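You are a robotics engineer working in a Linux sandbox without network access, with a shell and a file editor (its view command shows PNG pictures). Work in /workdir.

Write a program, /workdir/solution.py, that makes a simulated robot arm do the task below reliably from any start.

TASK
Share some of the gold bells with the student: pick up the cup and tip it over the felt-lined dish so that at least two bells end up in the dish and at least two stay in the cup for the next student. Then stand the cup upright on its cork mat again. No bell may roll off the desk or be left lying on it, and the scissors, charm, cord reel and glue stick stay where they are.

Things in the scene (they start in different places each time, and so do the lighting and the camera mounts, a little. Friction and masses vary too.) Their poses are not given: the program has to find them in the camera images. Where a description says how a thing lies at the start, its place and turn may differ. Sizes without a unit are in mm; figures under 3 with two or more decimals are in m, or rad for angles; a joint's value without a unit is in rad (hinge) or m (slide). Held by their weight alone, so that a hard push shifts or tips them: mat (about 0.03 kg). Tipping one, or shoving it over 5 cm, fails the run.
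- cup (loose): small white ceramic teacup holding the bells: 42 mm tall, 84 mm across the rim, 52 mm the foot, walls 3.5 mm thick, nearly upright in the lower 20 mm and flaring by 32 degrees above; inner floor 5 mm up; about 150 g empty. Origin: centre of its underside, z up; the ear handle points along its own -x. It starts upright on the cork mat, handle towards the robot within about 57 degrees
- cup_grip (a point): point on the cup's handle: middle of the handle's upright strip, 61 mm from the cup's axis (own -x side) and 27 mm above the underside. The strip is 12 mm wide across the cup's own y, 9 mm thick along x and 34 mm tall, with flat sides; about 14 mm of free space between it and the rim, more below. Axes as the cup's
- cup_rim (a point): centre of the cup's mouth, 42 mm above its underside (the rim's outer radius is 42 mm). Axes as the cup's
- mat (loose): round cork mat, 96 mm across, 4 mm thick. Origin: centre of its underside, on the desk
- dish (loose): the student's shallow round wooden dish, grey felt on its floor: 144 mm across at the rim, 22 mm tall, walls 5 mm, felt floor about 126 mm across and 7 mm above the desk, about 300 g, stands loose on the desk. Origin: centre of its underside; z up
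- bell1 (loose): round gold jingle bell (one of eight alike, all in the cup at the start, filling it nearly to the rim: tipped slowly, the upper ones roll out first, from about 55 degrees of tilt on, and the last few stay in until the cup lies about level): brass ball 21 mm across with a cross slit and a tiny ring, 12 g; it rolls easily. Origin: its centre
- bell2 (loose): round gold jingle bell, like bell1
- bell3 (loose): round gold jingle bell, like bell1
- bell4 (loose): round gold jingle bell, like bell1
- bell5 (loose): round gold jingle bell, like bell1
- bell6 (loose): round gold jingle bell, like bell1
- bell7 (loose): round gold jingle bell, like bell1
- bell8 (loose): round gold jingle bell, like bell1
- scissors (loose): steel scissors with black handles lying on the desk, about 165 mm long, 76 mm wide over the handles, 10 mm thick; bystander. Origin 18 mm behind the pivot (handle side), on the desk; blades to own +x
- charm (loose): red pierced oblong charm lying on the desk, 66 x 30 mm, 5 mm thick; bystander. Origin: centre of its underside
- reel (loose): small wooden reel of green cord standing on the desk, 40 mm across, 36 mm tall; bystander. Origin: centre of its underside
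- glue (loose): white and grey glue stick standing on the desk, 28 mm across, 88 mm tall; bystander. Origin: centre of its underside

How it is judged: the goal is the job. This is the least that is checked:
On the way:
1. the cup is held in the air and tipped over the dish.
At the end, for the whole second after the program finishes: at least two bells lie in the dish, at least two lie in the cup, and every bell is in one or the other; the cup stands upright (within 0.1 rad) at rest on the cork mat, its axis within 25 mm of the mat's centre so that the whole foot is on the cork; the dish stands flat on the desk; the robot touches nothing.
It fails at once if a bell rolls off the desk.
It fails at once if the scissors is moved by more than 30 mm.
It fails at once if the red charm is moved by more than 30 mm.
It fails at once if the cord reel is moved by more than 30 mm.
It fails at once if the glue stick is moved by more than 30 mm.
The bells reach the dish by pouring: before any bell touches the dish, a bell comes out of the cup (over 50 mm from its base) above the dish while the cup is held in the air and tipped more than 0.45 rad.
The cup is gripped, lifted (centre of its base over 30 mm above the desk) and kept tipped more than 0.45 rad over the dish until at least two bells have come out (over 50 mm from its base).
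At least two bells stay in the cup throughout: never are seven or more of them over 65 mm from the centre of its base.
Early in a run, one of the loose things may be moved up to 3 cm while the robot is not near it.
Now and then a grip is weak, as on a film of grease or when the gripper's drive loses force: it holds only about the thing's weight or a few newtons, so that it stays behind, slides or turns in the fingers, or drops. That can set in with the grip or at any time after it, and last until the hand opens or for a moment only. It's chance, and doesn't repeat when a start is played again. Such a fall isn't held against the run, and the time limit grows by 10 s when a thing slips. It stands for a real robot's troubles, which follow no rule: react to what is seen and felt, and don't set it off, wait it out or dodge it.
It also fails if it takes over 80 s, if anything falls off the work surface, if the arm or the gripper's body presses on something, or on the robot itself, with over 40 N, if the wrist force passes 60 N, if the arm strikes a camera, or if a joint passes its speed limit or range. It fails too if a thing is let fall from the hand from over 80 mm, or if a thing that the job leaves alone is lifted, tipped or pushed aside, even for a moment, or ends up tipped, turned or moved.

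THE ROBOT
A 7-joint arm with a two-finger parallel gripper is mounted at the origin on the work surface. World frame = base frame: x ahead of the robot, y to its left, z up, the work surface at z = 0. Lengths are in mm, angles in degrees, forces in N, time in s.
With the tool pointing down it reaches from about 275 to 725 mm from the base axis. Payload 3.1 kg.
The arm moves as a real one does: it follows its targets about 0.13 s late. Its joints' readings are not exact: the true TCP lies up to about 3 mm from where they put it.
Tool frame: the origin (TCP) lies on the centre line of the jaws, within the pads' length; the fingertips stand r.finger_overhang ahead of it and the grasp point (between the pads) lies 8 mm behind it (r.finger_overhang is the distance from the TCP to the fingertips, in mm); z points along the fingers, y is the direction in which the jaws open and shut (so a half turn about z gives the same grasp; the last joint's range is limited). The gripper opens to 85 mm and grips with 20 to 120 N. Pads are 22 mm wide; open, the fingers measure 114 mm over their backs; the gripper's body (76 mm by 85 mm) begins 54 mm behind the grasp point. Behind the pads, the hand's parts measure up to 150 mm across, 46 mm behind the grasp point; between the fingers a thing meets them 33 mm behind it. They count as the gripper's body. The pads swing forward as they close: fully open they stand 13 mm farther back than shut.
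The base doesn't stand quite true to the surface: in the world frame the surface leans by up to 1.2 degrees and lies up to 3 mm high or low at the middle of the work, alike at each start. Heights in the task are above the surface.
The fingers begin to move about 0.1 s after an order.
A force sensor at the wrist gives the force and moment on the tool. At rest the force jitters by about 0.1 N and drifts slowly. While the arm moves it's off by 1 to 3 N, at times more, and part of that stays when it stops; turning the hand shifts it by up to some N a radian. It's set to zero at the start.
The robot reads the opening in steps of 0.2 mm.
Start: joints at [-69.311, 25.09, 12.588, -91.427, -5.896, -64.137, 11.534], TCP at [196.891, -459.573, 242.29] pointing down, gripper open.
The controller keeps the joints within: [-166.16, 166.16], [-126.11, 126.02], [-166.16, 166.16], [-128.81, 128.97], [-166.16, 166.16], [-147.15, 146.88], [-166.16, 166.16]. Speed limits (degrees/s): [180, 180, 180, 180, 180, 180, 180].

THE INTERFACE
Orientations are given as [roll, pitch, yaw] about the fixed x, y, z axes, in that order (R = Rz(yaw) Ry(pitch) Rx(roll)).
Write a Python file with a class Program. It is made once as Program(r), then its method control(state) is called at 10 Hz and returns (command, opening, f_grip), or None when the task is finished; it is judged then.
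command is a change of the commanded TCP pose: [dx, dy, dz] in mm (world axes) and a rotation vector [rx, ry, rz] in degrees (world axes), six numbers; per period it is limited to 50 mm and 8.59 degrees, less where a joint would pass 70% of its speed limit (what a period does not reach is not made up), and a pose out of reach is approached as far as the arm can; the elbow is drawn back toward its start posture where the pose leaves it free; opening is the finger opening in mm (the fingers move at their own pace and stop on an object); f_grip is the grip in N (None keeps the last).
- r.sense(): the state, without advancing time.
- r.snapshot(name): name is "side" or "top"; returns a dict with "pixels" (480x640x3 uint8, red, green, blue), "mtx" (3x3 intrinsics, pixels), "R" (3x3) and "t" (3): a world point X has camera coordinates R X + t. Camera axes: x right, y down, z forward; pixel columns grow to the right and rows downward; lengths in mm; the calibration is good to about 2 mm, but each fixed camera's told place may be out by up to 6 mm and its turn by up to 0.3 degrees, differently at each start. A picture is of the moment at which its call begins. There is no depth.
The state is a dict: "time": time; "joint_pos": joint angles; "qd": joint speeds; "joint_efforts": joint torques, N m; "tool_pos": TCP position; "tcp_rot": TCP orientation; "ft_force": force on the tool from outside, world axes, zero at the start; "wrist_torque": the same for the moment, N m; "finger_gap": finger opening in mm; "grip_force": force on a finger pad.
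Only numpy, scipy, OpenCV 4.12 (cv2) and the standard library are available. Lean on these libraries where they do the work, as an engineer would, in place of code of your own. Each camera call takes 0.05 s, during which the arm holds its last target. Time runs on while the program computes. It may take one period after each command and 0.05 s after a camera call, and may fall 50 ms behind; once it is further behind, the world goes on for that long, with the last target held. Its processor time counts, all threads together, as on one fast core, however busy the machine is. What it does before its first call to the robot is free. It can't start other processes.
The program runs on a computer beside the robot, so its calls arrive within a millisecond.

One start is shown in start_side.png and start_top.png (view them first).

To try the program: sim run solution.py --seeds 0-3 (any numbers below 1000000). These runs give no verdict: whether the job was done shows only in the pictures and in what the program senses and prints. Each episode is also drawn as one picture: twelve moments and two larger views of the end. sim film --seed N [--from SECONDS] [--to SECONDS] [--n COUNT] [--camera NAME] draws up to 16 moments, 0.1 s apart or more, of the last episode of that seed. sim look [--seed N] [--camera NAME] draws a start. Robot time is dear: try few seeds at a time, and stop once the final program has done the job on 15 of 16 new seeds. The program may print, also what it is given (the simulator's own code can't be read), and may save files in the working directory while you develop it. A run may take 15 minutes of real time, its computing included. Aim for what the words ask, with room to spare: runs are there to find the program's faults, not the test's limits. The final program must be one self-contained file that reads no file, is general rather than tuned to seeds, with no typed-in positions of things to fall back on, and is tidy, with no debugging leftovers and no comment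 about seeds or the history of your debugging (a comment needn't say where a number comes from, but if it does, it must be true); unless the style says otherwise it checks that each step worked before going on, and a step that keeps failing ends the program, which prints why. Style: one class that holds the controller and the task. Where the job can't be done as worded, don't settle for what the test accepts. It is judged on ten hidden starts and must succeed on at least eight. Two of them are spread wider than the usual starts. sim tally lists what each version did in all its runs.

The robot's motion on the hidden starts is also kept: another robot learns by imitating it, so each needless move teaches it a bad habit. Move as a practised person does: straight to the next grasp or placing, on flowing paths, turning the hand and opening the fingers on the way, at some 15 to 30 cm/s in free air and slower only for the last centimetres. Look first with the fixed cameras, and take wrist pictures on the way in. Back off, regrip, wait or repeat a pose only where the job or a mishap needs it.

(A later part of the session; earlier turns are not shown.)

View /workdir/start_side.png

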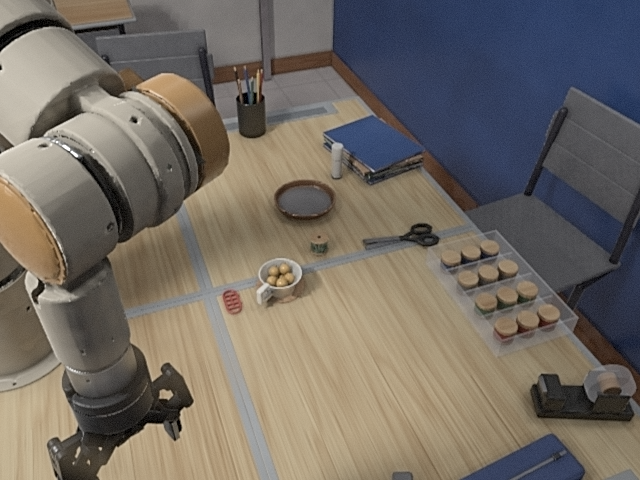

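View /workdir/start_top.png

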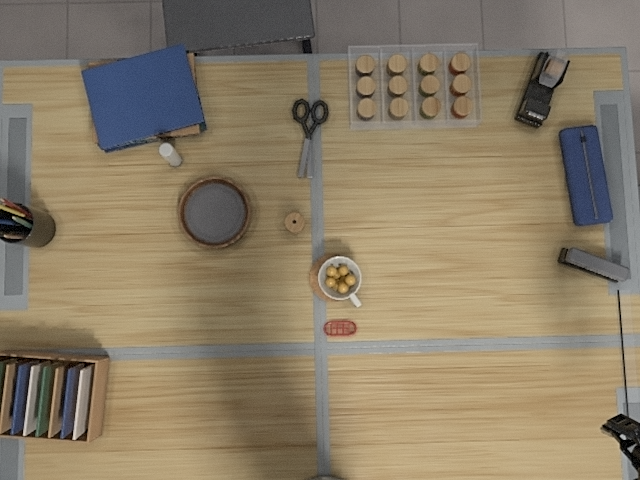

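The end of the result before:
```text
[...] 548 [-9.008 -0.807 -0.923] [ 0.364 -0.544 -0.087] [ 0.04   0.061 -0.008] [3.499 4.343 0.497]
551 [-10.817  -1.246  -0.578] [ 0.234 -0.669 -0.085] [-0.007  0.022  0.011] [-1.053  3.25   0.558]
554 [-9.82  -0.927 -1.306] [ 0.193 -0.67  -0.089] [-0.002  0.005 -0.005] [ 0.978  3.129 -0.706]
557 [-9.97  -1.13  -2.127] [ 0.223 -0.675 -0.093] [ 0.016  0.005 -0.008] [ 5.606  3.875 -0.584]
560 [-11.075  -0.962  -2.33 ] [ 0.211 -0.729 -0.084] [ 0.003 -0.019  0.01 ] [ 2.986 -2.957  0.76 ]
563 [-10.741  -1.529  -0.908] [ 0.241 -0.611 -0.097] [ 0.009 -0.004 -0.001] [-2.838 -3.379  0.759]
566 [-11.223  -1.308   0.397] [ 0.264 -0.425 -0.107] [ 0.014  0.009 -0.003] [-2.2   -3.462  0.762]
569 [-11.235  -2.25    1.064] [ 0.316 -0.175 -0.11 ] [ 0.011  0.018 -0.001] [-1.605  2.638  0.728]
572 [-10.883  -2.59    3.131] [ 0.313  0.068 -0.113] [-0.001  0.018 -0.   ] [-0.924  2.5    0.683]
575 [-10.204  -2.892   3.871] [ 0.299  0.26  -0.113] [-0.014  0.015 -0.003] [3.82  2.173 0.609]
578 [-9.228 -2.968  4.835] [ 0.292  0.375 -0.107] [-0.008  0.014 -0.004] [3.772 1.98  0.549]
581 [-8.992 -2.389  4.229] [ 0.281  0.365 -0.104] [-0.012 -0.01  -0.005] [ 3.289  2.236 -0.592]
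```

```bash
cd /workdir; cat > per.py <<'E'
import cv2, numpy as np
DESK=(-5.55,0.0095,-0.0072)
class P:
    @staticmethod
    def desk(xy): return DESK[0]+DESK[1]*xy[0]+DESK[2]*xy[1]
    def plan_view(self,shot,centre,half,height,step=1.0):
        nx,ny=(np.broadcast_to(half,2)/step).astype(int)
        corner=np.asarray(centre[:2])-step*np.array([nx,ny])
        grid=np.array([[0,step,corner[0]],[step,0,corner[1]],[step*DESK[2],step*DESK[1],self.desk(corner)+height]])
        H=shot['mtx']@(shot['R']@grid+np.outer(shot['t'],[0,0,1]))
        return cv2.warpPerspective(shot['pixels'],H,(2*ny+1,2*nx+1),flags=cv2.INTER_LINEAR|cv2.WARP_INVERSE_MAP,borderMode=cv2.BORDER_REPLICATE).astype(np.float32)+4
    @staticmethod
    def greyness(v): return 2*v[...,2]/(v[...,0]+v[...,1])
    @staticmethod
    def ring_mean(im,a,b,step=1.0):
        n=int(b/step);r=step*np.hypot(*np.mgrid[-n:n+1,-n:n+1]);k=((r>=a)&(r<=b)).astype(np.float32)
        return cv2.filter2D(im,-1,k/k.sum())
    @staticmethod
    def peak(s,centre,step=1.0):
        i=np.unravel_index(s.argmax(),s.shape)
        return np.asarray(centre[:2])+step*(np.array(i)-np.array(s.shape)//2),float(s[i])
E
cat > t1.py <<'E'
from per import *
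import pickle,glob,time
np.set_printoptions(precision=2,suppress=True)
p=P();C=(540,0);ims=[];ims2=[]
for f in sorted(glob.glob('data/cap_*')):
    d=pickle.load(open(f,'rb'));t=time.time()
    v=p.plan_view(d['top'],C,(300,520),46,2);g=p.greyness(v)
    ring=p.ring_mean(g,33,41,2)
    s=np.minimum(ring-p.ring_mean(g,0,25,2),ring-p.ring_mean(g,46,54,2))
    cup,sc=p.peak(s,C,2);i=np.unravel_index(s.argmax(),s.shape);cv2.circle(s,i[::-1],25,-1,-1);cup2=p.peak(s,C,2)
    g=p.greyness(p.plan_view(d['top'],C,(300,520),7,2))
    g=np.minimum(g,np.median(g)+.3)
    s=np.minimum(p.ring_mean(g,48,60,2),p.ring_mean(g,0,48,2))-p.ring_mean(g,66,78,2)
    dish,sd=p.peak(s,C,2);i=np.unravel_index(s.argmax(),s.shape);cv2.circle(s,i[::-1],35,-1,-1)
    print(cup,round(sc,2),cup2[0],round(cup2[1],2),dish,round(sd,2),p.peak(s,C,2),np.median(g),round(time.time()-t,3))
    row=[]
    for n in('top','side'):
        v=p.plan_view(d[n],cup,80,46);g=p.greyness(v);row.append(np.clip((g-.4)*380,0,255))
    for n in('top','side'):
        v=p.plan_view(d[n],cup,80,4);g=np.log(v[...,0]/v[...,1]);row.append(np.clip((g-np.median(g))*700+100,0,255))
    ims.append(np.hstack(row))
cv2.imwrite('pics/f.png',np.hstack([np.vstack(ims[8*i:8*i+8]) for i in range(3)]))
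E
python3 t1.py
```

View /workdir/pics/f.png

```text
[ 450 -242] 0.17 [290 520] 0.1 [610 360] 0.3 (array([266, 520]), 0.1611536741256714) 0.72786885 0.066
[498 262] 0.16 [288 448] 0.11 [490 -90] 0.29 (array([276, 520]), 0.14673185348510742) 0.7395833 0.045
[600  58] 0.14 [840 216] 0.11 [ 556 -118] 0.32 (array([822, 394]), 0.12883830070495605) 0.7368421 0.043
[ 566 -272] 0.14 [294 496] 0.11 [522 164] 0.27 (array([816, 390]), 0.11830925941467285) 0.73333335 0.043
[ 542 -158] 0.19 [240 454] 0.16 [648 148] 0.29 (array([274, 520]), 0.14927101135253906) 0.73770493 0.045
[492 168] 0.18 [292 500] 0.1 [ 648 -260] 0.26 (array([810, 390]), 0.11931991577148438) 0.72240806 0.045
[466 130] 0.15 [324 -32] 0.08 [ 686 -132] 0.25 (array([810, 390]), 0.12782275676727295) 0.7394366 0.044
[ 490 -228] 0.17 [292 498] 0.11 [486 274] 0.3 (array([810, 390]), 0.11960631608963013) 0.74418604 0.044
[570 196] 0.17 [286 442] 0.11 [ 680 -172] 0.29 (array([816, 390]), 0.12270772457122803) 0.74390244 0.044
[ 622 -234] 0.19 [252 456] 0.15 [486  62] 0.24 (array([278, 516]), 0.13858604431152344) 0.72676057 0.045
[586 226] 0.16 [290 442] 0.1 [ 546 -218] 0.28 (array([816, 392]), 0.12034380435943604) 0.7458746 0.043
[586  64] 0.16 [778 254] 0.07 [ 418 -218] 0.28 (array([840, 286]), 0.13764017820358276) 0.73854446 0.043
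[ 528 -194] 0.17 [240 456] 0.11 [508 190] 0.27 (array([272, 514]), 0.13826221227645874) 0.752 0.046
[ 482 -120] 0.18 [276 520] 0.13 [418 222] 0.28 (array([272, 520]), 0.13734084367752075) 0.7355372 0.042
[ 598 -250] 0.16 [240 520] 0.13 [680  46] 0.26 (array([266, 514]), 0.14844298362731934) 0.7558528 0.043
[544 132] 0.14 [840 224] 0.07 [ 442 -234] 0.23 (array([814, 396]), 0.12162226438522339) 0.74351585 0.044
[592 138] 0.15 [244 452] 0.07 [ 430 -200] 0.22 (array([840, 294]), 0.14415711164474487) 0.76584023 0.044
[240 450] 0.17 [ 618 -292] 0.16 [444  78] 0.28 (array([270, 520]), 0.1280379295349121) 0.7459807 0.043
[ 646 -116] 0.17 [252 454] 0.12 [528 264] 0.31 (array([274, 516]), 0.1329692006111145) 0.73775214 0.043
[ 614 -204] 0.15 [ 734 -520] 0.08 [622 324] 0.24 (array([816, 398]), 0.12129378318786621) 0.73170733 0.044
[554 224] 0.14 [290 448] 0.08 [ 580 -160] 0.24 (array([822, 400]), 0.12591636180877686) 0.73571426 0.043
[ 444 -252] 0.14 [292 496] 0.1 [512  68] 0.28 (array([814, 388]), 0.12193036079406738) 0.74433655 0.043
[ 610 -164] 0.15 [784 252] 0.08 [512  60] 0.25 (array([814, 392]), 0.12602347135543823) 0.7582418 0.042
[470 106] 0.15 [268 444] 0.1 [ 550 -204] 0.26 (array([816, 386]), 0.12393301725387573) 0.73714286 0.043
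[ WARN:0@1.158] global loadsave.cpp:1063 imwrite_ Unsupported depth image for selected encoder is fallbacked to CV_8U.
```

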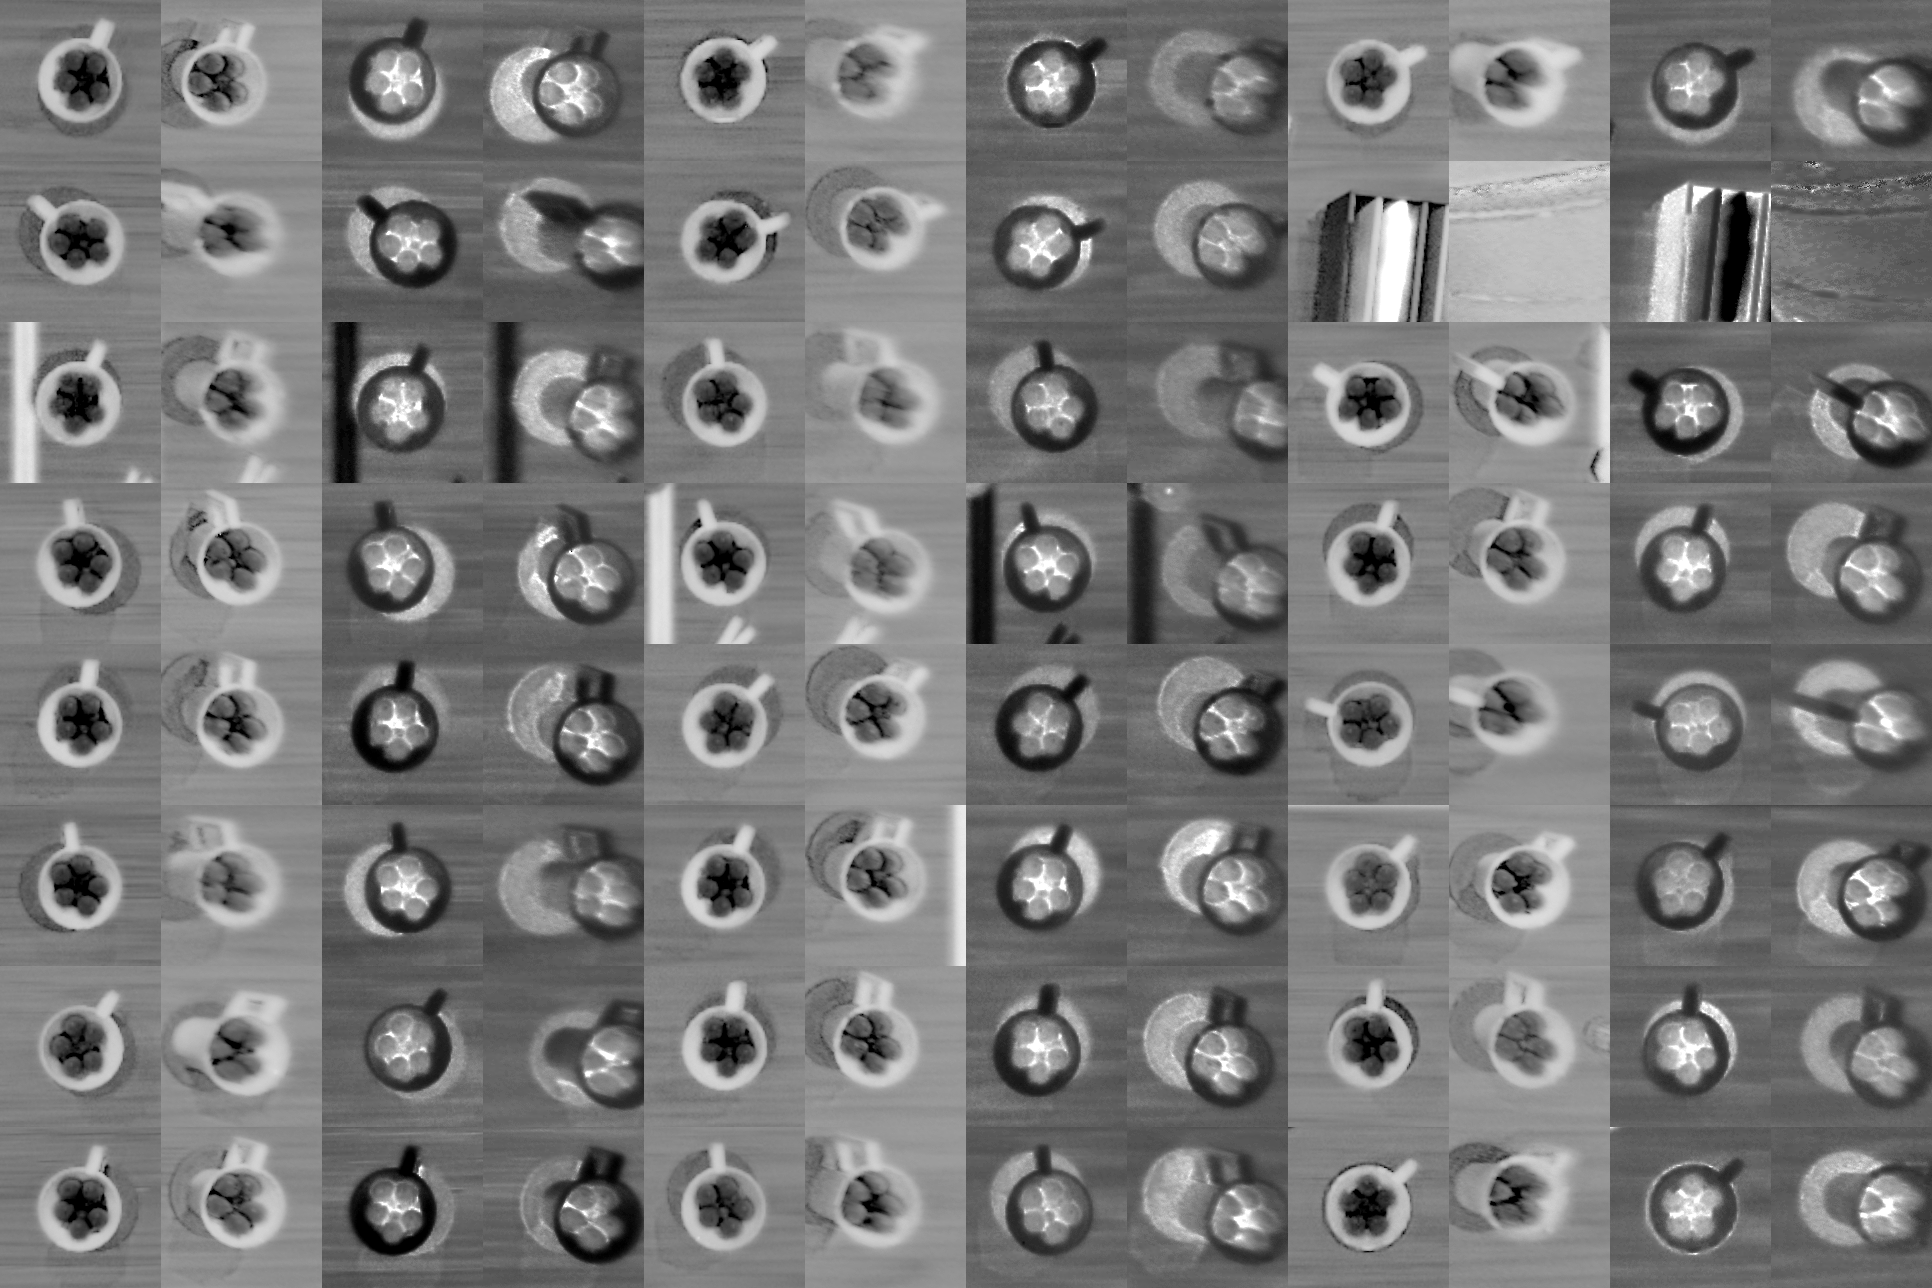

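```bash
cd /workdir; cat > vis.py <<'E'
import cv2
import numpy as np
from scipy.spatial.transform import Rotation

DESK = (-5.55, 0.0095, -0.0072)
WORK_CENTRE, WORK_HALF = np.array([550.0, 0.0]), np.array([240, 450])
CAMERAS = ("top", "side")
MAT_TOP, MAT_RADIUS = 4.0, 48.0
CUP_HEIGHT, RIM_RADIUS, FOOT_RADIUS = 42.0, 42.0, 26.0
CUP_PROFILE = ((0.0, 26.0), (20.0, 28.3), (42.0, 42.0))
HANDLE_BARS = (((-65.5, -56.5), (10, 44)), ((-65.5, -40), (37, 44)), ((-65.5, -28), (10, 17)))
FELT_TOP, FELT_RADIUS = 7.0, 63.0

class V:
    @staticmethod
    def desk(xy):
        return DESK[0] + DESK[1] * xy[0] + DESK[2] * xy[1]

    def plan_view(self, shot, centre, half, height, step=1.0):
        nx, ny = (np.broadcast_to(half, 2) / step).astype(int)
        corner = centre[:2] - step * np.array([nx, ny])
        grid = np.array([[0, step, corner[0]], [step, 0, corner[1]],
                         [step * DESK[2], step * DESK[1], self.desk(corner) + height]])
        warp = shot["mtx"] @ (shot["R"] @ grid + np.outer(shot["t"], [0, 0, 1]))
        view = cv2.warpPerspective(shot["pixels"], warp, (2 * ny + 1, 2 * nx + 1),
                                   flags=cv2.INTER_LINEAR | cv2.WARP_INVERSE_MAP,
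                                   borderMode=cv2.BORDER_REPLICATE)
        return view.astype(np.float32) + 4

    def look(self, name):
        shot = dict(self.r.snapshot(name), name=name)
        shot["eye"] = -shot["R"].T @ shot["t"]
        if name not in self.wood:
            view = self.plan_view(shot, WORK_CENTRE, WORK_HALF, 0, 6)
            self.wood[name] = [float(np.median(c)) for c in self.chroma(view)]
        return shot

    @staticmethod
    def chroma(view):
        red, green, blue = cv2.split(view)
        return 2 * blue / (red + green), red / green

    def tones(self, shot, *window):
        grey, red = self.chroma(self.plan_view(shot, *window))
        wood = self.wood[shot["name"]]
        return np.clip((grey - wood[0]) / 0.17, -1, 1), np.clip((red - wood[1]) / 0.09, -1, 1)

    @staticmethod
    def ring_mean(image, inner, outer, step=1.0):
        n = int(outer / step)
        radius = step * np.hypot(*np.mgrid[-n:n + 1, -n:n + 1])
        kernel = ((radius >= inner) & (radius <= outer)).astype(np.float32)
        return cv2.filter2D(image, -1, kernel / kernel.sum())

    @staticmethod
    def peak(score, centre, step=1.0):
        index = np.unravel_index(score.argmax(), score.shape)
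        return centre[:2] + step * (np.array(index) - np.array(score.shape) // 2), float(score[index])

    def cup_mask(self, shot, xy, heading, half, height):
        angles = np.linspace(0, 2 * np.pi, 40, endpoint=False)
        rings = [np.c_[r * np.cos(angles), r * np.sin(angles), np.full(40, z)] for z, r in CUP_PROFILE]
        parts = [np.vstack(rings[:2]), np.vstack(rings[1:])]
        if heading is not None:
            turn = Rotation.from_euler("z", heading, degrees=True)
            parts += [turn.apply([(x, y, z) for x in xs for y in (-6, 6) for z in zs]) for xs, zs in HANDLE_BARS]
        eye = shot["eye"] - [*xy, self.desk(xy) + MAT_TOP]
        mask = np.zeros((2 * half + 1, 2 * half + 1), np.uint8)
        for part in parts:
            flat = eye + (part - eye) * (height - MAT_TOP - eye[2]) / (part[:, 2:] - eye[2])
            hull = cv2.convexHull(np.round((flat[:, 1::-1] + half) * 16).astype(np.int32))
            cv2.fillConvexPoly(mask, hull, 1, shift=4)
        return mask.astype(np.float32)

    def spot_cup(self, top):
        grey = self.tones(top, WORK_CENTRE, WORK_HALF, MAT_TOP + CUP_HEIGHT, 3)[0]
        ring = self.ring_mean(grey, 32, 41, 3)
        score = np.minimum(ring - self.ring_mean(grey, 0, 24, 3), ring - self.ring_mean(grey, 46, 55, 3))
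        return self.peak(np.minimum(score, ring), WORK_CENTRE, 3)

    def fit_cup(self, shot, near, span):
        """Cup's place and heading as one camera sees them, and the quality of the fit (0..1)."""
        height, half = MAT_TOP + CUP_HEIGHT, 72
        grey = np.maximum(self.tones(shot, near, half + span, height)[0], 0)
        outline = lambda mask: cv2.GaussianBlur(mask, (0, 0), 1) - cv2.GaussianBlur(mask, (0, 0), 4)
        body = self.cup_mask(shot, near, None, half, height)
        edge = outline(body)
        xy, quality = self.peak(cv2.matchTemplate(grey, edge, cv2.TM_CCORR) / np.sum(edge * body), near)
        i, j = np.round(xy - near + span).astype(int)
        patch = grey[i:i + 2 * half + 1, j:j + 2 * half + 1]
        return xy, quality, outline(patch)

    def fit_heading(self, fits):
        height, half = MAT_TOP + CUP_HEIGHT, 72
        def best(headings):
            scores = [sum(np.vdot(edges, self.cup_mask(shot, xy, h, half, height)) for shot, xy, edges in fits)
                      for h in headings]
            return headings[int(np.argmax(scores))]
        xy = fits[0][1]
        outward = np.degrees(np.arctan2(xy[1], xy[0]))
        return best(best(outward + np.arange(-108, 109, 6)) + np.arange(-5, 6))

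    def find_dish(self, top, near, half):
        grey = self.tones(top, near, half, FELT_TOP, 2)[0]
        score = (np.minimum(self.ring_mean(grey, 48, 61, 2), self.ring_mean(grey, 0, 48, 2))
                 - np.maximum(self.ring_mean(grey, 65, 76, 2), -0.3))
        return self.peak(score, near, 2)

    def mat_score(self, shot, near, span):
        half = 58
        grey, red = self.tones(shot, near, half + span, MAT_TOP)
        cork = np.where(grey < 0.3, red - 0.4, 0).astype(np.float32)
        radius = np.hypot(*np.mgrid[-half:half + 1, -half:half + 1])
        edge = np.clip((MAT_RADIUS + .5 - radius) / 2, -1, 1) * (np.abs(radius - MAT_RADIUS-.5) < 7)
        return cv2.matchTemplate(cork, (edge / np.abs(edge).sum()).astype(np.float32), cv2.TM_CCORR)
E
cat > t2.py <<'E'
from vis import *
import pickle,glob,time
np.set_printoptions(precision=1,suppress=True,linewidth=200)
class R:
    def __init__(s,d):s.d=d
    def snapshot(s,n):return s.d[n]
ims=[];D=[]
for f in sorted(glob.glob('data/cap_*')):
    p=V();p.r=R(pickle.load(open(f,'rb')));p.wood={};t=time.process_time()
    S=[p.look(n) for n in CAMERAS]
    c,sc=p.spot_cup(S[0]);F=[p.fit_cup(s,c,22) for s in S]
    fits=[(s,f[0],f[2]) for s,f in zip(S,F)]
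    h=p.fit_heading(fits);dish,sd=p.find_dish(S[0],WORK_CENTRE,WORK_HALF)
    M=[p.mat_score(s,f[0],40) for s,f in zip(S,F)];m,sm=p.peak(M[0]+M[1],np.zeros(2));t=time.process_time()-t
    print(c,'%.2f'%sc,F[0][0]-c,F[1][0]-F[0][0],'%.2f %.2f'%(F[0][1],F[1][1]),'h %.0f'%(h-np.degrees(np.arctan2(c[1],c[0]))),round(p.fit_heading(fits[:1])-h),round(p.fit_heading(fits[1:])-h),dish,'%.2f'%sd,'mat',m,'%.2f'%sm,[p.peak(x,-m)[0] for x in M],'%.3f'%t)
    D.append(F[1][0]-F[0][0]);row=[]
    for s,f in zip(S,F):
        v=p.plan_view(s,f[0],80,46).clip(0,255).astype(np.uint8)[...,::-1].copy();mk=p.cup_mask(s,f[0],h,80,46)
        cv2.drawContours(v,cv2.findContours(mk.astype(np.uint8),cv2.RETR_LIST,1)[0],-1,(0,0,255));row.append(v)
    for s,f in zip(S,F):
        v=p.plan_view(s,f[0]+m,80,4).clip(0,255).astype(np.uint8)[...,::-1].copy();cv2.circle(v,(80,80),50,(255,0,0));row.append(v)
    ims.append(np.hstack(row))
print(np.mean(D,0),np.std(D,0))
cv2.imwrite('pics/f.png',np.hstack([np.vstack(ims[8*i:8*i+8]) for i in range(3)]))
E
python3 t2.py
```

View /workdir/pics/f.png

```text
[ 448. -240.] 0.71 [ 1. -2.] [  4. -16.] 0.65 0.35 h 6 0 1 [610. 362.] 1.18 mat [12. -8.] 0.46 [array([2., 1.]), array([-1., -2.])] 0.139
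[499. 264.] 0.68 [0. 0.] [-8. -4.] 0.62 0.28 h 20 -1 2 [488. -90.] 1.15 mat [-10. -13.] 0.32 [array([1., 3.]), array([ 0., -2.])] 0.048
[601.  57.] 0.83 [ 1. -1.] [-3.  4.] 0.66 0.23 h -27 1 -4 [ 556. -118.] 1.12 mat [-4. -1.] 0.37 [array([0., 1.]), array([ 0., -2.])] 0.047
[ 565. -273.] 0.69 [ 2. -1.] [-2.  1.] 0.59 0.37 h 36 -1 2 [522. 166.] 1.20 mat [9. 4.] 0.54 [array([1., 3.]), array([ 0., -2.])] 0.046
[ 541. -159.] 0.77 [2. 1.] [ 0. -1.] 0.70 0.37 h 8 1 -2 [648. 150.] 1.19 mat [-13.  -7.] 0.23 [array([-3.,  4.]), array([ 0., -2.])] 0.046
[493. 168.] 0.82 [0. 0.] [-1. -2.] 0.70 0.33 h -12 1 -1 [ 648. -260.] 1.11 mat [  3. -15.] 0.43 [array([0., 4.]), array([-1., -1.])] 0.046
[466. 129.] 0.70 [1. 1.] [6. 6.] 0.64 0.35 h -49 0 -1 [ 686. -132.] 1.15 mat [ 4. 10.] 0.40 [array([-1.,  1.]), array([ 0., -1.])] 0.046
[ 490. -228.] 0.75 [ 1. -1.] [-3.  3.] 0.68 0.42 h 7 1 0 [484. 274.] 1.21 mat [1. 2.] 0.24 [array([0., 3.]), array([-1., -2.])] 0.045
[568. 195.] 0.80 [2. 0.] [-4. -9.] 0.74 0.19 h -72 1 -1 [ 680. -174.] 1.20 mat [1. 2.] 0.31 [array([0., 2.]), array([ 0., -2.])] 0.046
[ 622. -234.] 0.84 [ 0. -1.] [-12.  -1.] 0.69 0.33 h -51 0 0 [486.  64.] 1.12 mat [ 0. -2.] 0.45 [array([1., 2.]), array([ 0., -1.])] 0.046
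[586. 225.] 0.75 [2. 1.] [-2. 11.] 0.64 0.27 h -14 1 -1 [ 546. -218.] 1.15 mat [-12. -12.] 0.33 [array([0., 2.]), array([ 0., -3.])] 0.047
[586.  63.] 0.82 [0. 0.] [8. 4.] 0.71 0.25 h 13 0 1 [ 416. -218.] 1.13 mat [-2.  2.] 0.32 [array([1., 1.]), array([-2., -2.])] 0.047
[ 529. -192.] 0.80 [ 0. -2.] [-8. -3.] 0.68 0.35 h -21 0 -3 [508. 190.] 1.18 mat [-12.   2.] 0.42 [array([0., 2.]), array([-1., -2.])] 0.048
[ 481. -120.] 0.81 [ 2. -1.] [-7. -1.] 0.69 0.32 h -8 0 -4 [416. 222.] 1.16 mat [-13.   6.] 0.42 [array([-1.,  3.]), array([ 0., -3.])] 0.047
[ 598. -249.] 0.76 [ 1. -1.] [-2. -9.] 0.67 0.33 h 13 0 -2 [680.  46.] 1.17 mat [-3. -6.] 0.37 [array([-1.,  2.]), array([-1., -2.])] 0.047
[544. 132.] 0.71 [1. 0.] [-3. -6.] 0.62 0.24 h -7 0 -6 [ 442. -236.] 1.13 mat [-11. -11.] 0.45 [array([-1.,  2.]), array([ 1., -1.])] 0.047
[592. 138.] 0.71 [1. 0.] [ 3. -7.] 0.60 0.34 h -75 0 -1 [ 428. -200.] 1.05 mat [13.  2.] 0.36 [array([1., 2.]), array([-1., -5.])] 0.046
[ 619. -291.] 0.69 [ 0. -2.] [5. 0.] 0.64 0.36 h -9 1 -2 [444.  80.] 1.15 mat [-8.  6.] 0.45 [array([-1.,  2.]), array([-1., -2.])] 0.048
[ 646. -117.] 0.79 [2. 0.] [-1.  4.] 0.68 0.44 h 69 0 -1 [526. 266.] 1.15 mat [8. 4.] 0.51 [array([0., 1.]), array([ 0., -1.])] 0.048
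[ 613. -204.] 0.80 [2. 0.] [-3. -6.] 0.64 0.35 h -2 1 -3 [624. 324.] 1.13 mat [-11. -10.] 0.55 [array([1., 2.]), array([ 0., -1.])] 0.048
[553. 225.] 0.69 [1. 1.] [-10. -15.] 0.62 0.28 h 49 0 0 [ 578. -160.] 1.15 mat [-6.  4.] 0.47 [array([0., 2.]), array([-1., -4.])] 0.046
[ 445. -252.] 0.77 [0. 0.] [ 0. -1.] 0.65 0.44 h -13 2 -1 [512.  68.] 1.19 mat [ 1. -6.] 0.52 [array([-1.,  1.]), array([0., 0.])] 0.046
[ 610. -162.] 0.65 [ 1. -1.] [-1.  2.] 0.57 0.30 h 10 1 -1 [512.  58.] 1.14 mat [-1. -3.] 0.49 [array([0., 1.]), array([-1., -2.])] 0.048
[469. 105.] 0.78 [1. 1.] [-10.  -4.] 0.69 0.26 h -60 0 0 [ 550. -204.] 1.17 mat [1. 0.] 0.52 [array([0., 1.]), array([-1., -1.])] 0.051
[-2.2 -2.1] [5.1 6.2]
```

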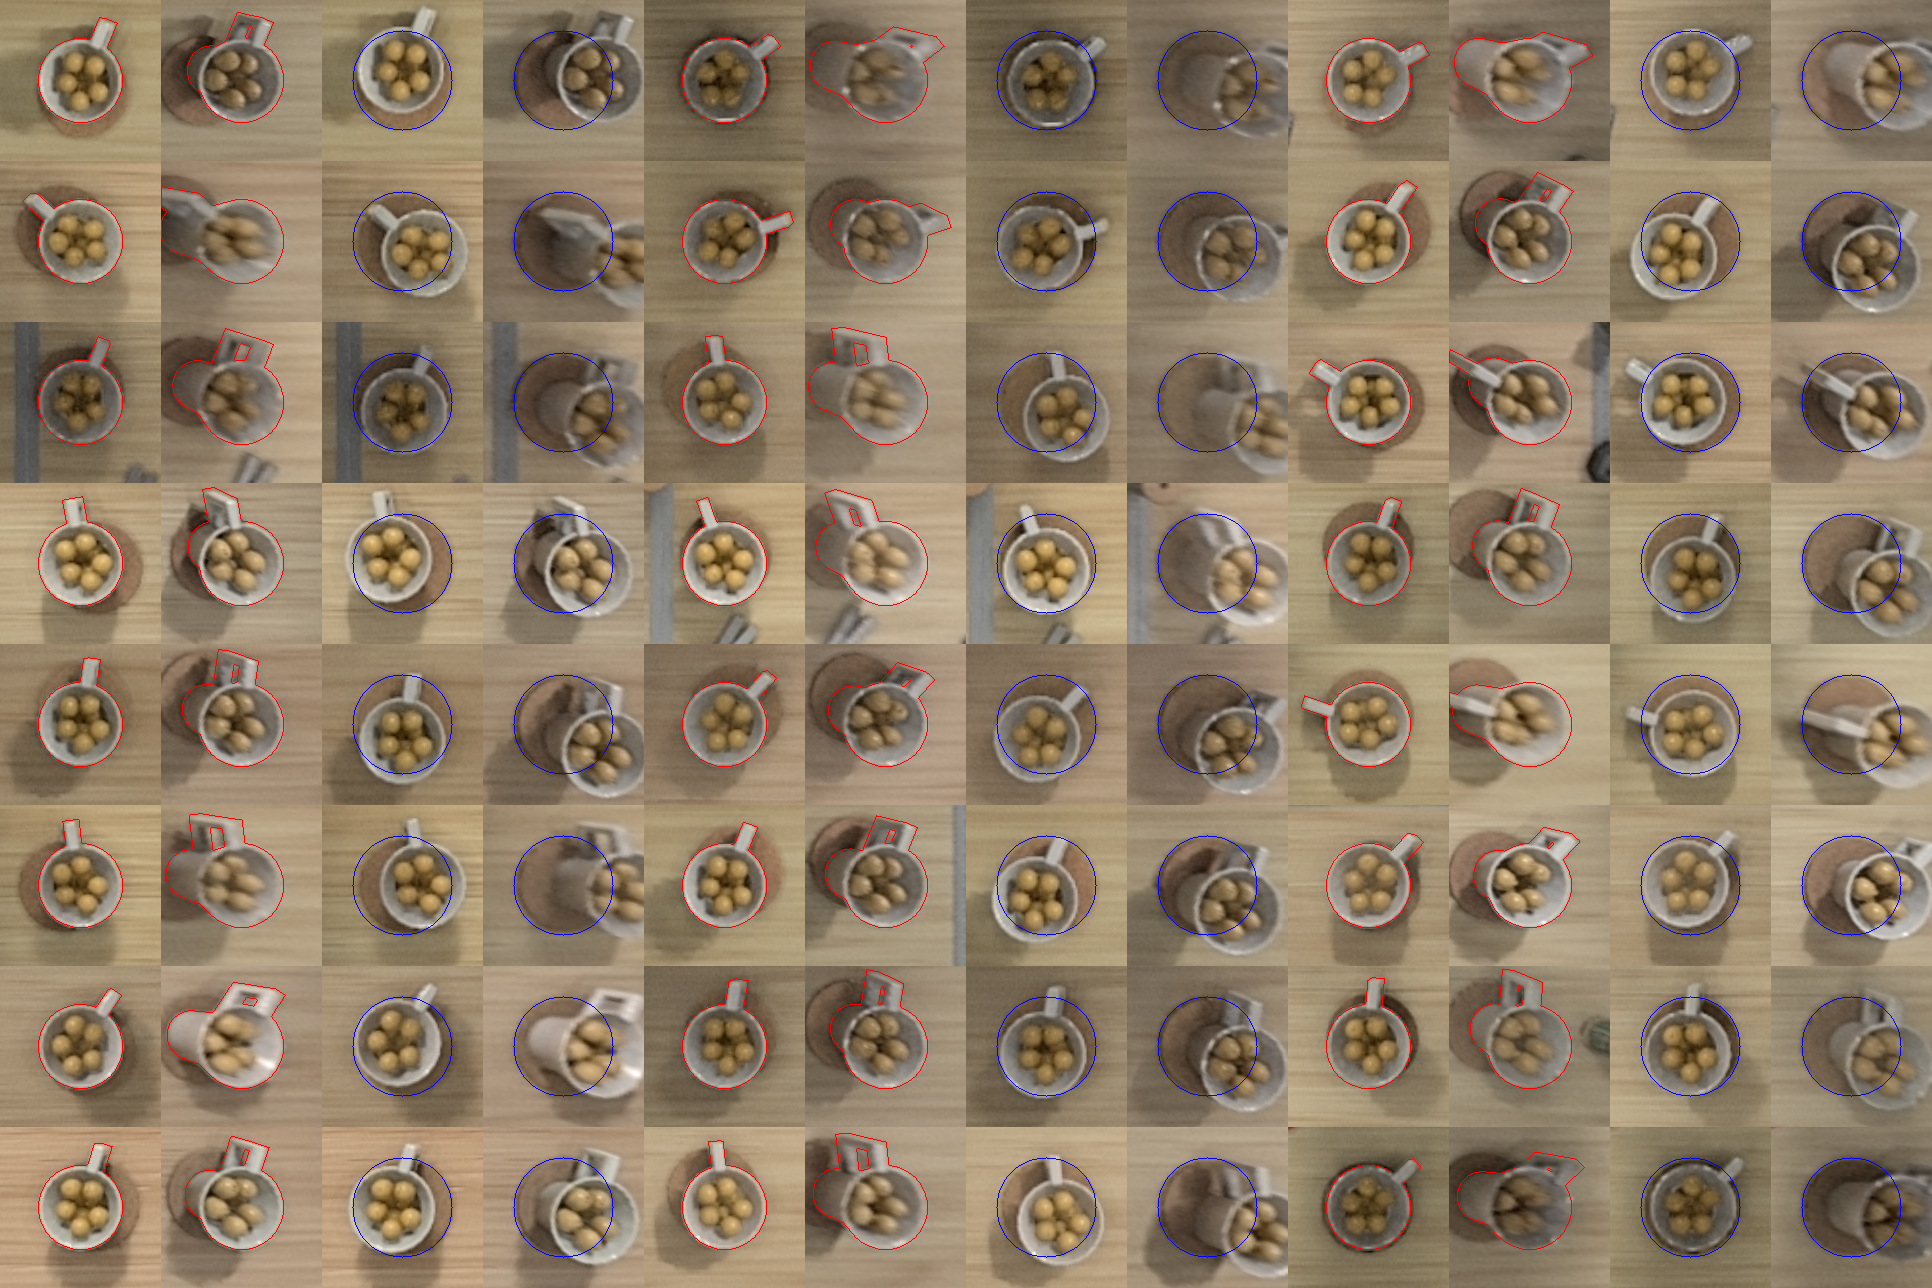

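```bash
cd /workdir; cat > exp1.py <<'E'
import sys; sys.path.insert(0,'/workdir')
from vis import *
import pickle,time
GRIP=np.array([-59.,0,19]); START=np.array([196.891,-459.573,242.29]); SPOUT=45
class Program(V):
    def __init__(s,r):
        s.r=r;s.wood={};s.st=r.sense();s.g=s.task();s.log=[];s.pics=[];s.opening=85;s.side=1;s.strokes=[];s.clock=0;s.tag=''
    def pose(s,c):
        x,y,z,h,t=c;a=np.radians(s.side*SPOUT);u=np.array([np.cos(a),np.sin(a),0])
        yaw=Rotation.from_euler('z',h,degrees=True);R=yaw*Rotation.from_rotvec(t*np.array([-u[1],u[0],0]),degrees=True)
        lip=np.array([x,y,z+s.desk(c)+max(0,42*np.cos(np.radians(t))-16*np.sin(np.radians(t)))])+yaw.apply(42*u)
        return lip+R.apply(GRIP-42*u-[0,0,42]),R*Rotation.from_euler('x',180,degrees=True)
    def add(s,T,delay=0,**k):
        d=np.zeros(5)
        for n,v in k.items():
            i={'xy':slice(0,2),'z':2,'h':3,'t':4}[n];d[i]=v-s.goal[i]
        s.goal=s.goal+d;s.strokes.append((s.clock+delay,T,d))
    def now(s):
        c=s.goal.copy()
        for t0,T,d in s.strokes:
            u=np.clip((s.clock-t0)/T,0,1);c-=d*(1-u*u*(3-2*u))
        return c
    def wait(s,T):
        for i in range(round(T*10)): yield
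    def snap(s):
        S=[s.look(n) for n in CAMERAS];s.pics.append((s.st['time'],s.tag,s.now(),S));return S
    def see(s,S,c):
        F=[s.fit_cup(a,c,22) for a in S];h=s.fit_heading([(a,f[0],f[2]) for a,f in zip(S,F)])
        xy=F[0][0]+(F[1][0]-F[0][0])*[.45,.3]
        return xy,h,F
    def task(s):
        S=s.snap();c,_=s.spot_cup(S[0]);xy,h,F=s.see(S,c);bias=xy-F[0][0]
        dish=s.find_dish(S[0],WORK_CENTRE,WORK_HALF)[0]+bias
        mat=xy+s.peak(sum(s.mat_score(a,f[0],40) for a,f in zip(S,F)),np.zeros(2))[0]
        h0=s.st['tcp_rot'][2];R0=Rotation.from_euler('z',h0,degrees=True);p=START-R0.apply(GRIP)
        s.goal=np.array([p[0],p[1],p[2]-s.desk(p),h0,0]);s.cmd=s.pose(s.goal)
        print('cup',xy,h,'dish',dish,'mat',mat.round())
        T=1+np.linalg.norm(xy-p[:2])/330;s.opening=50;s.tag='app'
        s.add(T,xy=xy,h=h);s.add(T,z=75);s.add(1.0,T-.3,z=4)
        for i in range(int(T*10/5)):
            yield from s.wait(5);s.snap()
        yield from s.wait(T+.9-int(T*10/5)*.5)
        s.tag='close';s.snap();s.opening=0
        yield from s.wait(.8)
        s.snap();print('gap',s.st['finger_gap'],s.st['grip_force'])
        s.side=-1 if dish[1]>0 else 1
        az=np.degrees(np.arctan2(dish[1],dish[0]));best=None
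        for rel in range(50,140,5):
            d=az+s.side*rel;u=np.array([np.cos(np.radians(d)),np.sin(np.radians(d))]);c=np.r_[dish-52*u,30,d-s.side*SPOUT,72]
            P,R=s.pose(c);w=P-R.apply([0,0,349]);e=abs(np.hypot(*w[:2])-590)
            if best is None or e<best[0]:best=(e,c,rel)
        c=best[1];print('pour',best)
        T=.8+np.linalg.norm(c[:2]-xy)/280;s.tag='carry'
        s.add(.8,z=52);s.add(T,.4,xy=c[:2],h=c[3]);s.add(1.6,T+.1,z=30,t=45)
        yield from s.wait(T+.2);s.snap()
        yield from s.wait(1.3)
        s.tag='pour'
        for t in np.arange(46,80.1,1):
            s.add(.1,t=t);yield
            if t%2==0:s.snap()
        for i in range(3):
            yield from s.wait(3);s.snap()
        s.tag='back';s.add(1.5,z=52,t=0);yield from s.wait(.7);s.snap();yield from s.wait(.5);s.snap()
        T=.8+np.linalg.norm(c[:2]-mat)/280;s.add(T,xy=mat,h=c[3]);s.add(1,T-.3,z=4.3)
        yield from s.wait(T+1);s.tag='open';s.snap();s.opening=45;yield from s.wait(.5)
        s.add(.8,z=90);yield from s.wait(1);s.snap()
    def control(s,st):
        s.st=st
        if next(s.g,'end')=='end':
            pickle.dump((s.log,s.pics),open('data/e1_%d.pkl'%round(s.pics[0][3][0]['eye'][0]*100),'wb'));print('file',round(s.pics[0][3][0]['eye'][0]*100));return None
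        s.clock+=.1;P,R=s.pose(s.now());c=np.r_[P-s.cmd[0],(R*s.cmd[1].inv()).as_rotvec(degrees=True)];s.cmd=P,R
        s.log.append((st,s.tag,s.now(),P))
        return c,s.opening,80
E
sim run exp1.py --seeds 0-3
```

```text
seed 0: stopped at 0.10 s: the program stopped with an error, or used up its computing time (0.1 s)
  peaks (forces smoothed over 0.04 s; joint_speed as a share of its limit): {'wrist_N': 0.23, 'joint_speed': 0.0}
  printed:
    Traceback (most recent call last):
      File "/workdir/exp1.py", line 69, in control
        if next(s.g,'end')=='end':
           ~~~~^^^^^^^^^^^
      File "/workdir/exp1.py", line 32, in task
        S=s.snap();c,_=s.spot_cup(S[0]);xy,h,F=s.see(S,c);bias=xy-F[0][0]
      File "/workdir/exp1.py", line 26, in snap
        S=[s.look(n) for n in CAMERAS];s.pics.append((s.st['time'],s.tag,s.now(),S));return S
                                                                         ~~~~~^^
      File "/workdir/exp1.py", line 19, in now
        c=s.goal.copy()
          ^^^^^^
    AttributeError: 'Program' object has no attribute 'goal'
seed 1: stopped at 0.10 s: the program stopped with an error, or used up its computing time (0.1 s)
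  peaks (forces smoothed over 0.04 s; joint_speed as a share of its limit): {'wrist_N': 0.23, 'joint_speed': 0.0}
  printed:
    Traceback (most recent call last):
      File "/workdir/exp1.py", line 69, in control
        if next(s.g,'end')=='end':
           ~~~~^^^^^^^^^^^
      File "/workdir/exp1.py", line 32, in task
        S=s.snap();c,_=s.spot_cup(S[0]);xy,h,F=s.see(S,c);bias=xy-F[0][0]
      File "/workdir/exp1.py", line 26, in snap
        S=[s.look(n) for n in CAMERAS];s.pics.append((s.st['time'],s.tag,s.now(),S));return S
                                                                         ~~~~~^^
      File "/workdir/exp1.py", line 19, in now
        c=s.goal.copy()
          ^^^^^^
    AttributeError: 'Program' object has no attribute 'goal'
seed 2: stopped at 0.10 s: the program stopped with an error, or used up its computing time (0.1 s)
  peaks (forces smoothed over 0.04 s; joint_speed as a share of its limit): {'wrist_N': 0.23, 'joint_speed': 0.0}
  printed:
    Traceback (most recent call last):
      File "/workdir/exp1.py", line 69, in control
        if next(s.g,'end')=='end':
           ~~~~^^^^^^^^^^^
      File "/workdir/exp1.py", line 32, in task
        S=s.snap();c,_=s.spot_cup(S[0]);xy,h,F=s.see(S,c);bias=xy-F[0][0]
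      File "/workdir/exp1.py", line 26, in snap
        S=[s.look(n) for n in CAMERAS];s.pics.append((s.st['time'],s.tag,s.now(),S));return S
                                                                         ~~~~~^^
      File "/workdir/exp1.py", line 19, in now
        c=s.goal.copy()
          ^^^^^^
    AttributeError: 'Program' object has no attribute 'goal'
seed 3: stopped at 0.10 s: the program stopped with an error, or used up its computing time (0.1 s)
  peaks (forces smoothed over 0.04 s; joint_speed as a share of its limit): {'wrist_N': 0.23, 'joint_speed': 0.0}
  printed:
    Traceback (most recent call last):
      File "/workdir/exp1.py", line 69, in control
        if next(s.g,'end')=='end':
           ~~~~^^^^^^^^^^^
      File "/workdir/exp1.py", line 32, in task
        S=s.snap();c,_=s.spot_cup(S[0]);xy,h,F=s.see(S,c);bias=xy-F[0][0]
      File "/workdir/exp1.py", line 26, in snap
        S=[s.look(n) for n in CAMERAS];s.pics.append((s.st['time'],s.tag,s.now(),S));return S
                                                                         ~~~~~^^
      File "/workdir/exp1.py", line 19, in now
        c=s.goal.copy()
          ^^^^^^
    AttributeError: 'Program' object has no attribute 'goal'
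4 run
```

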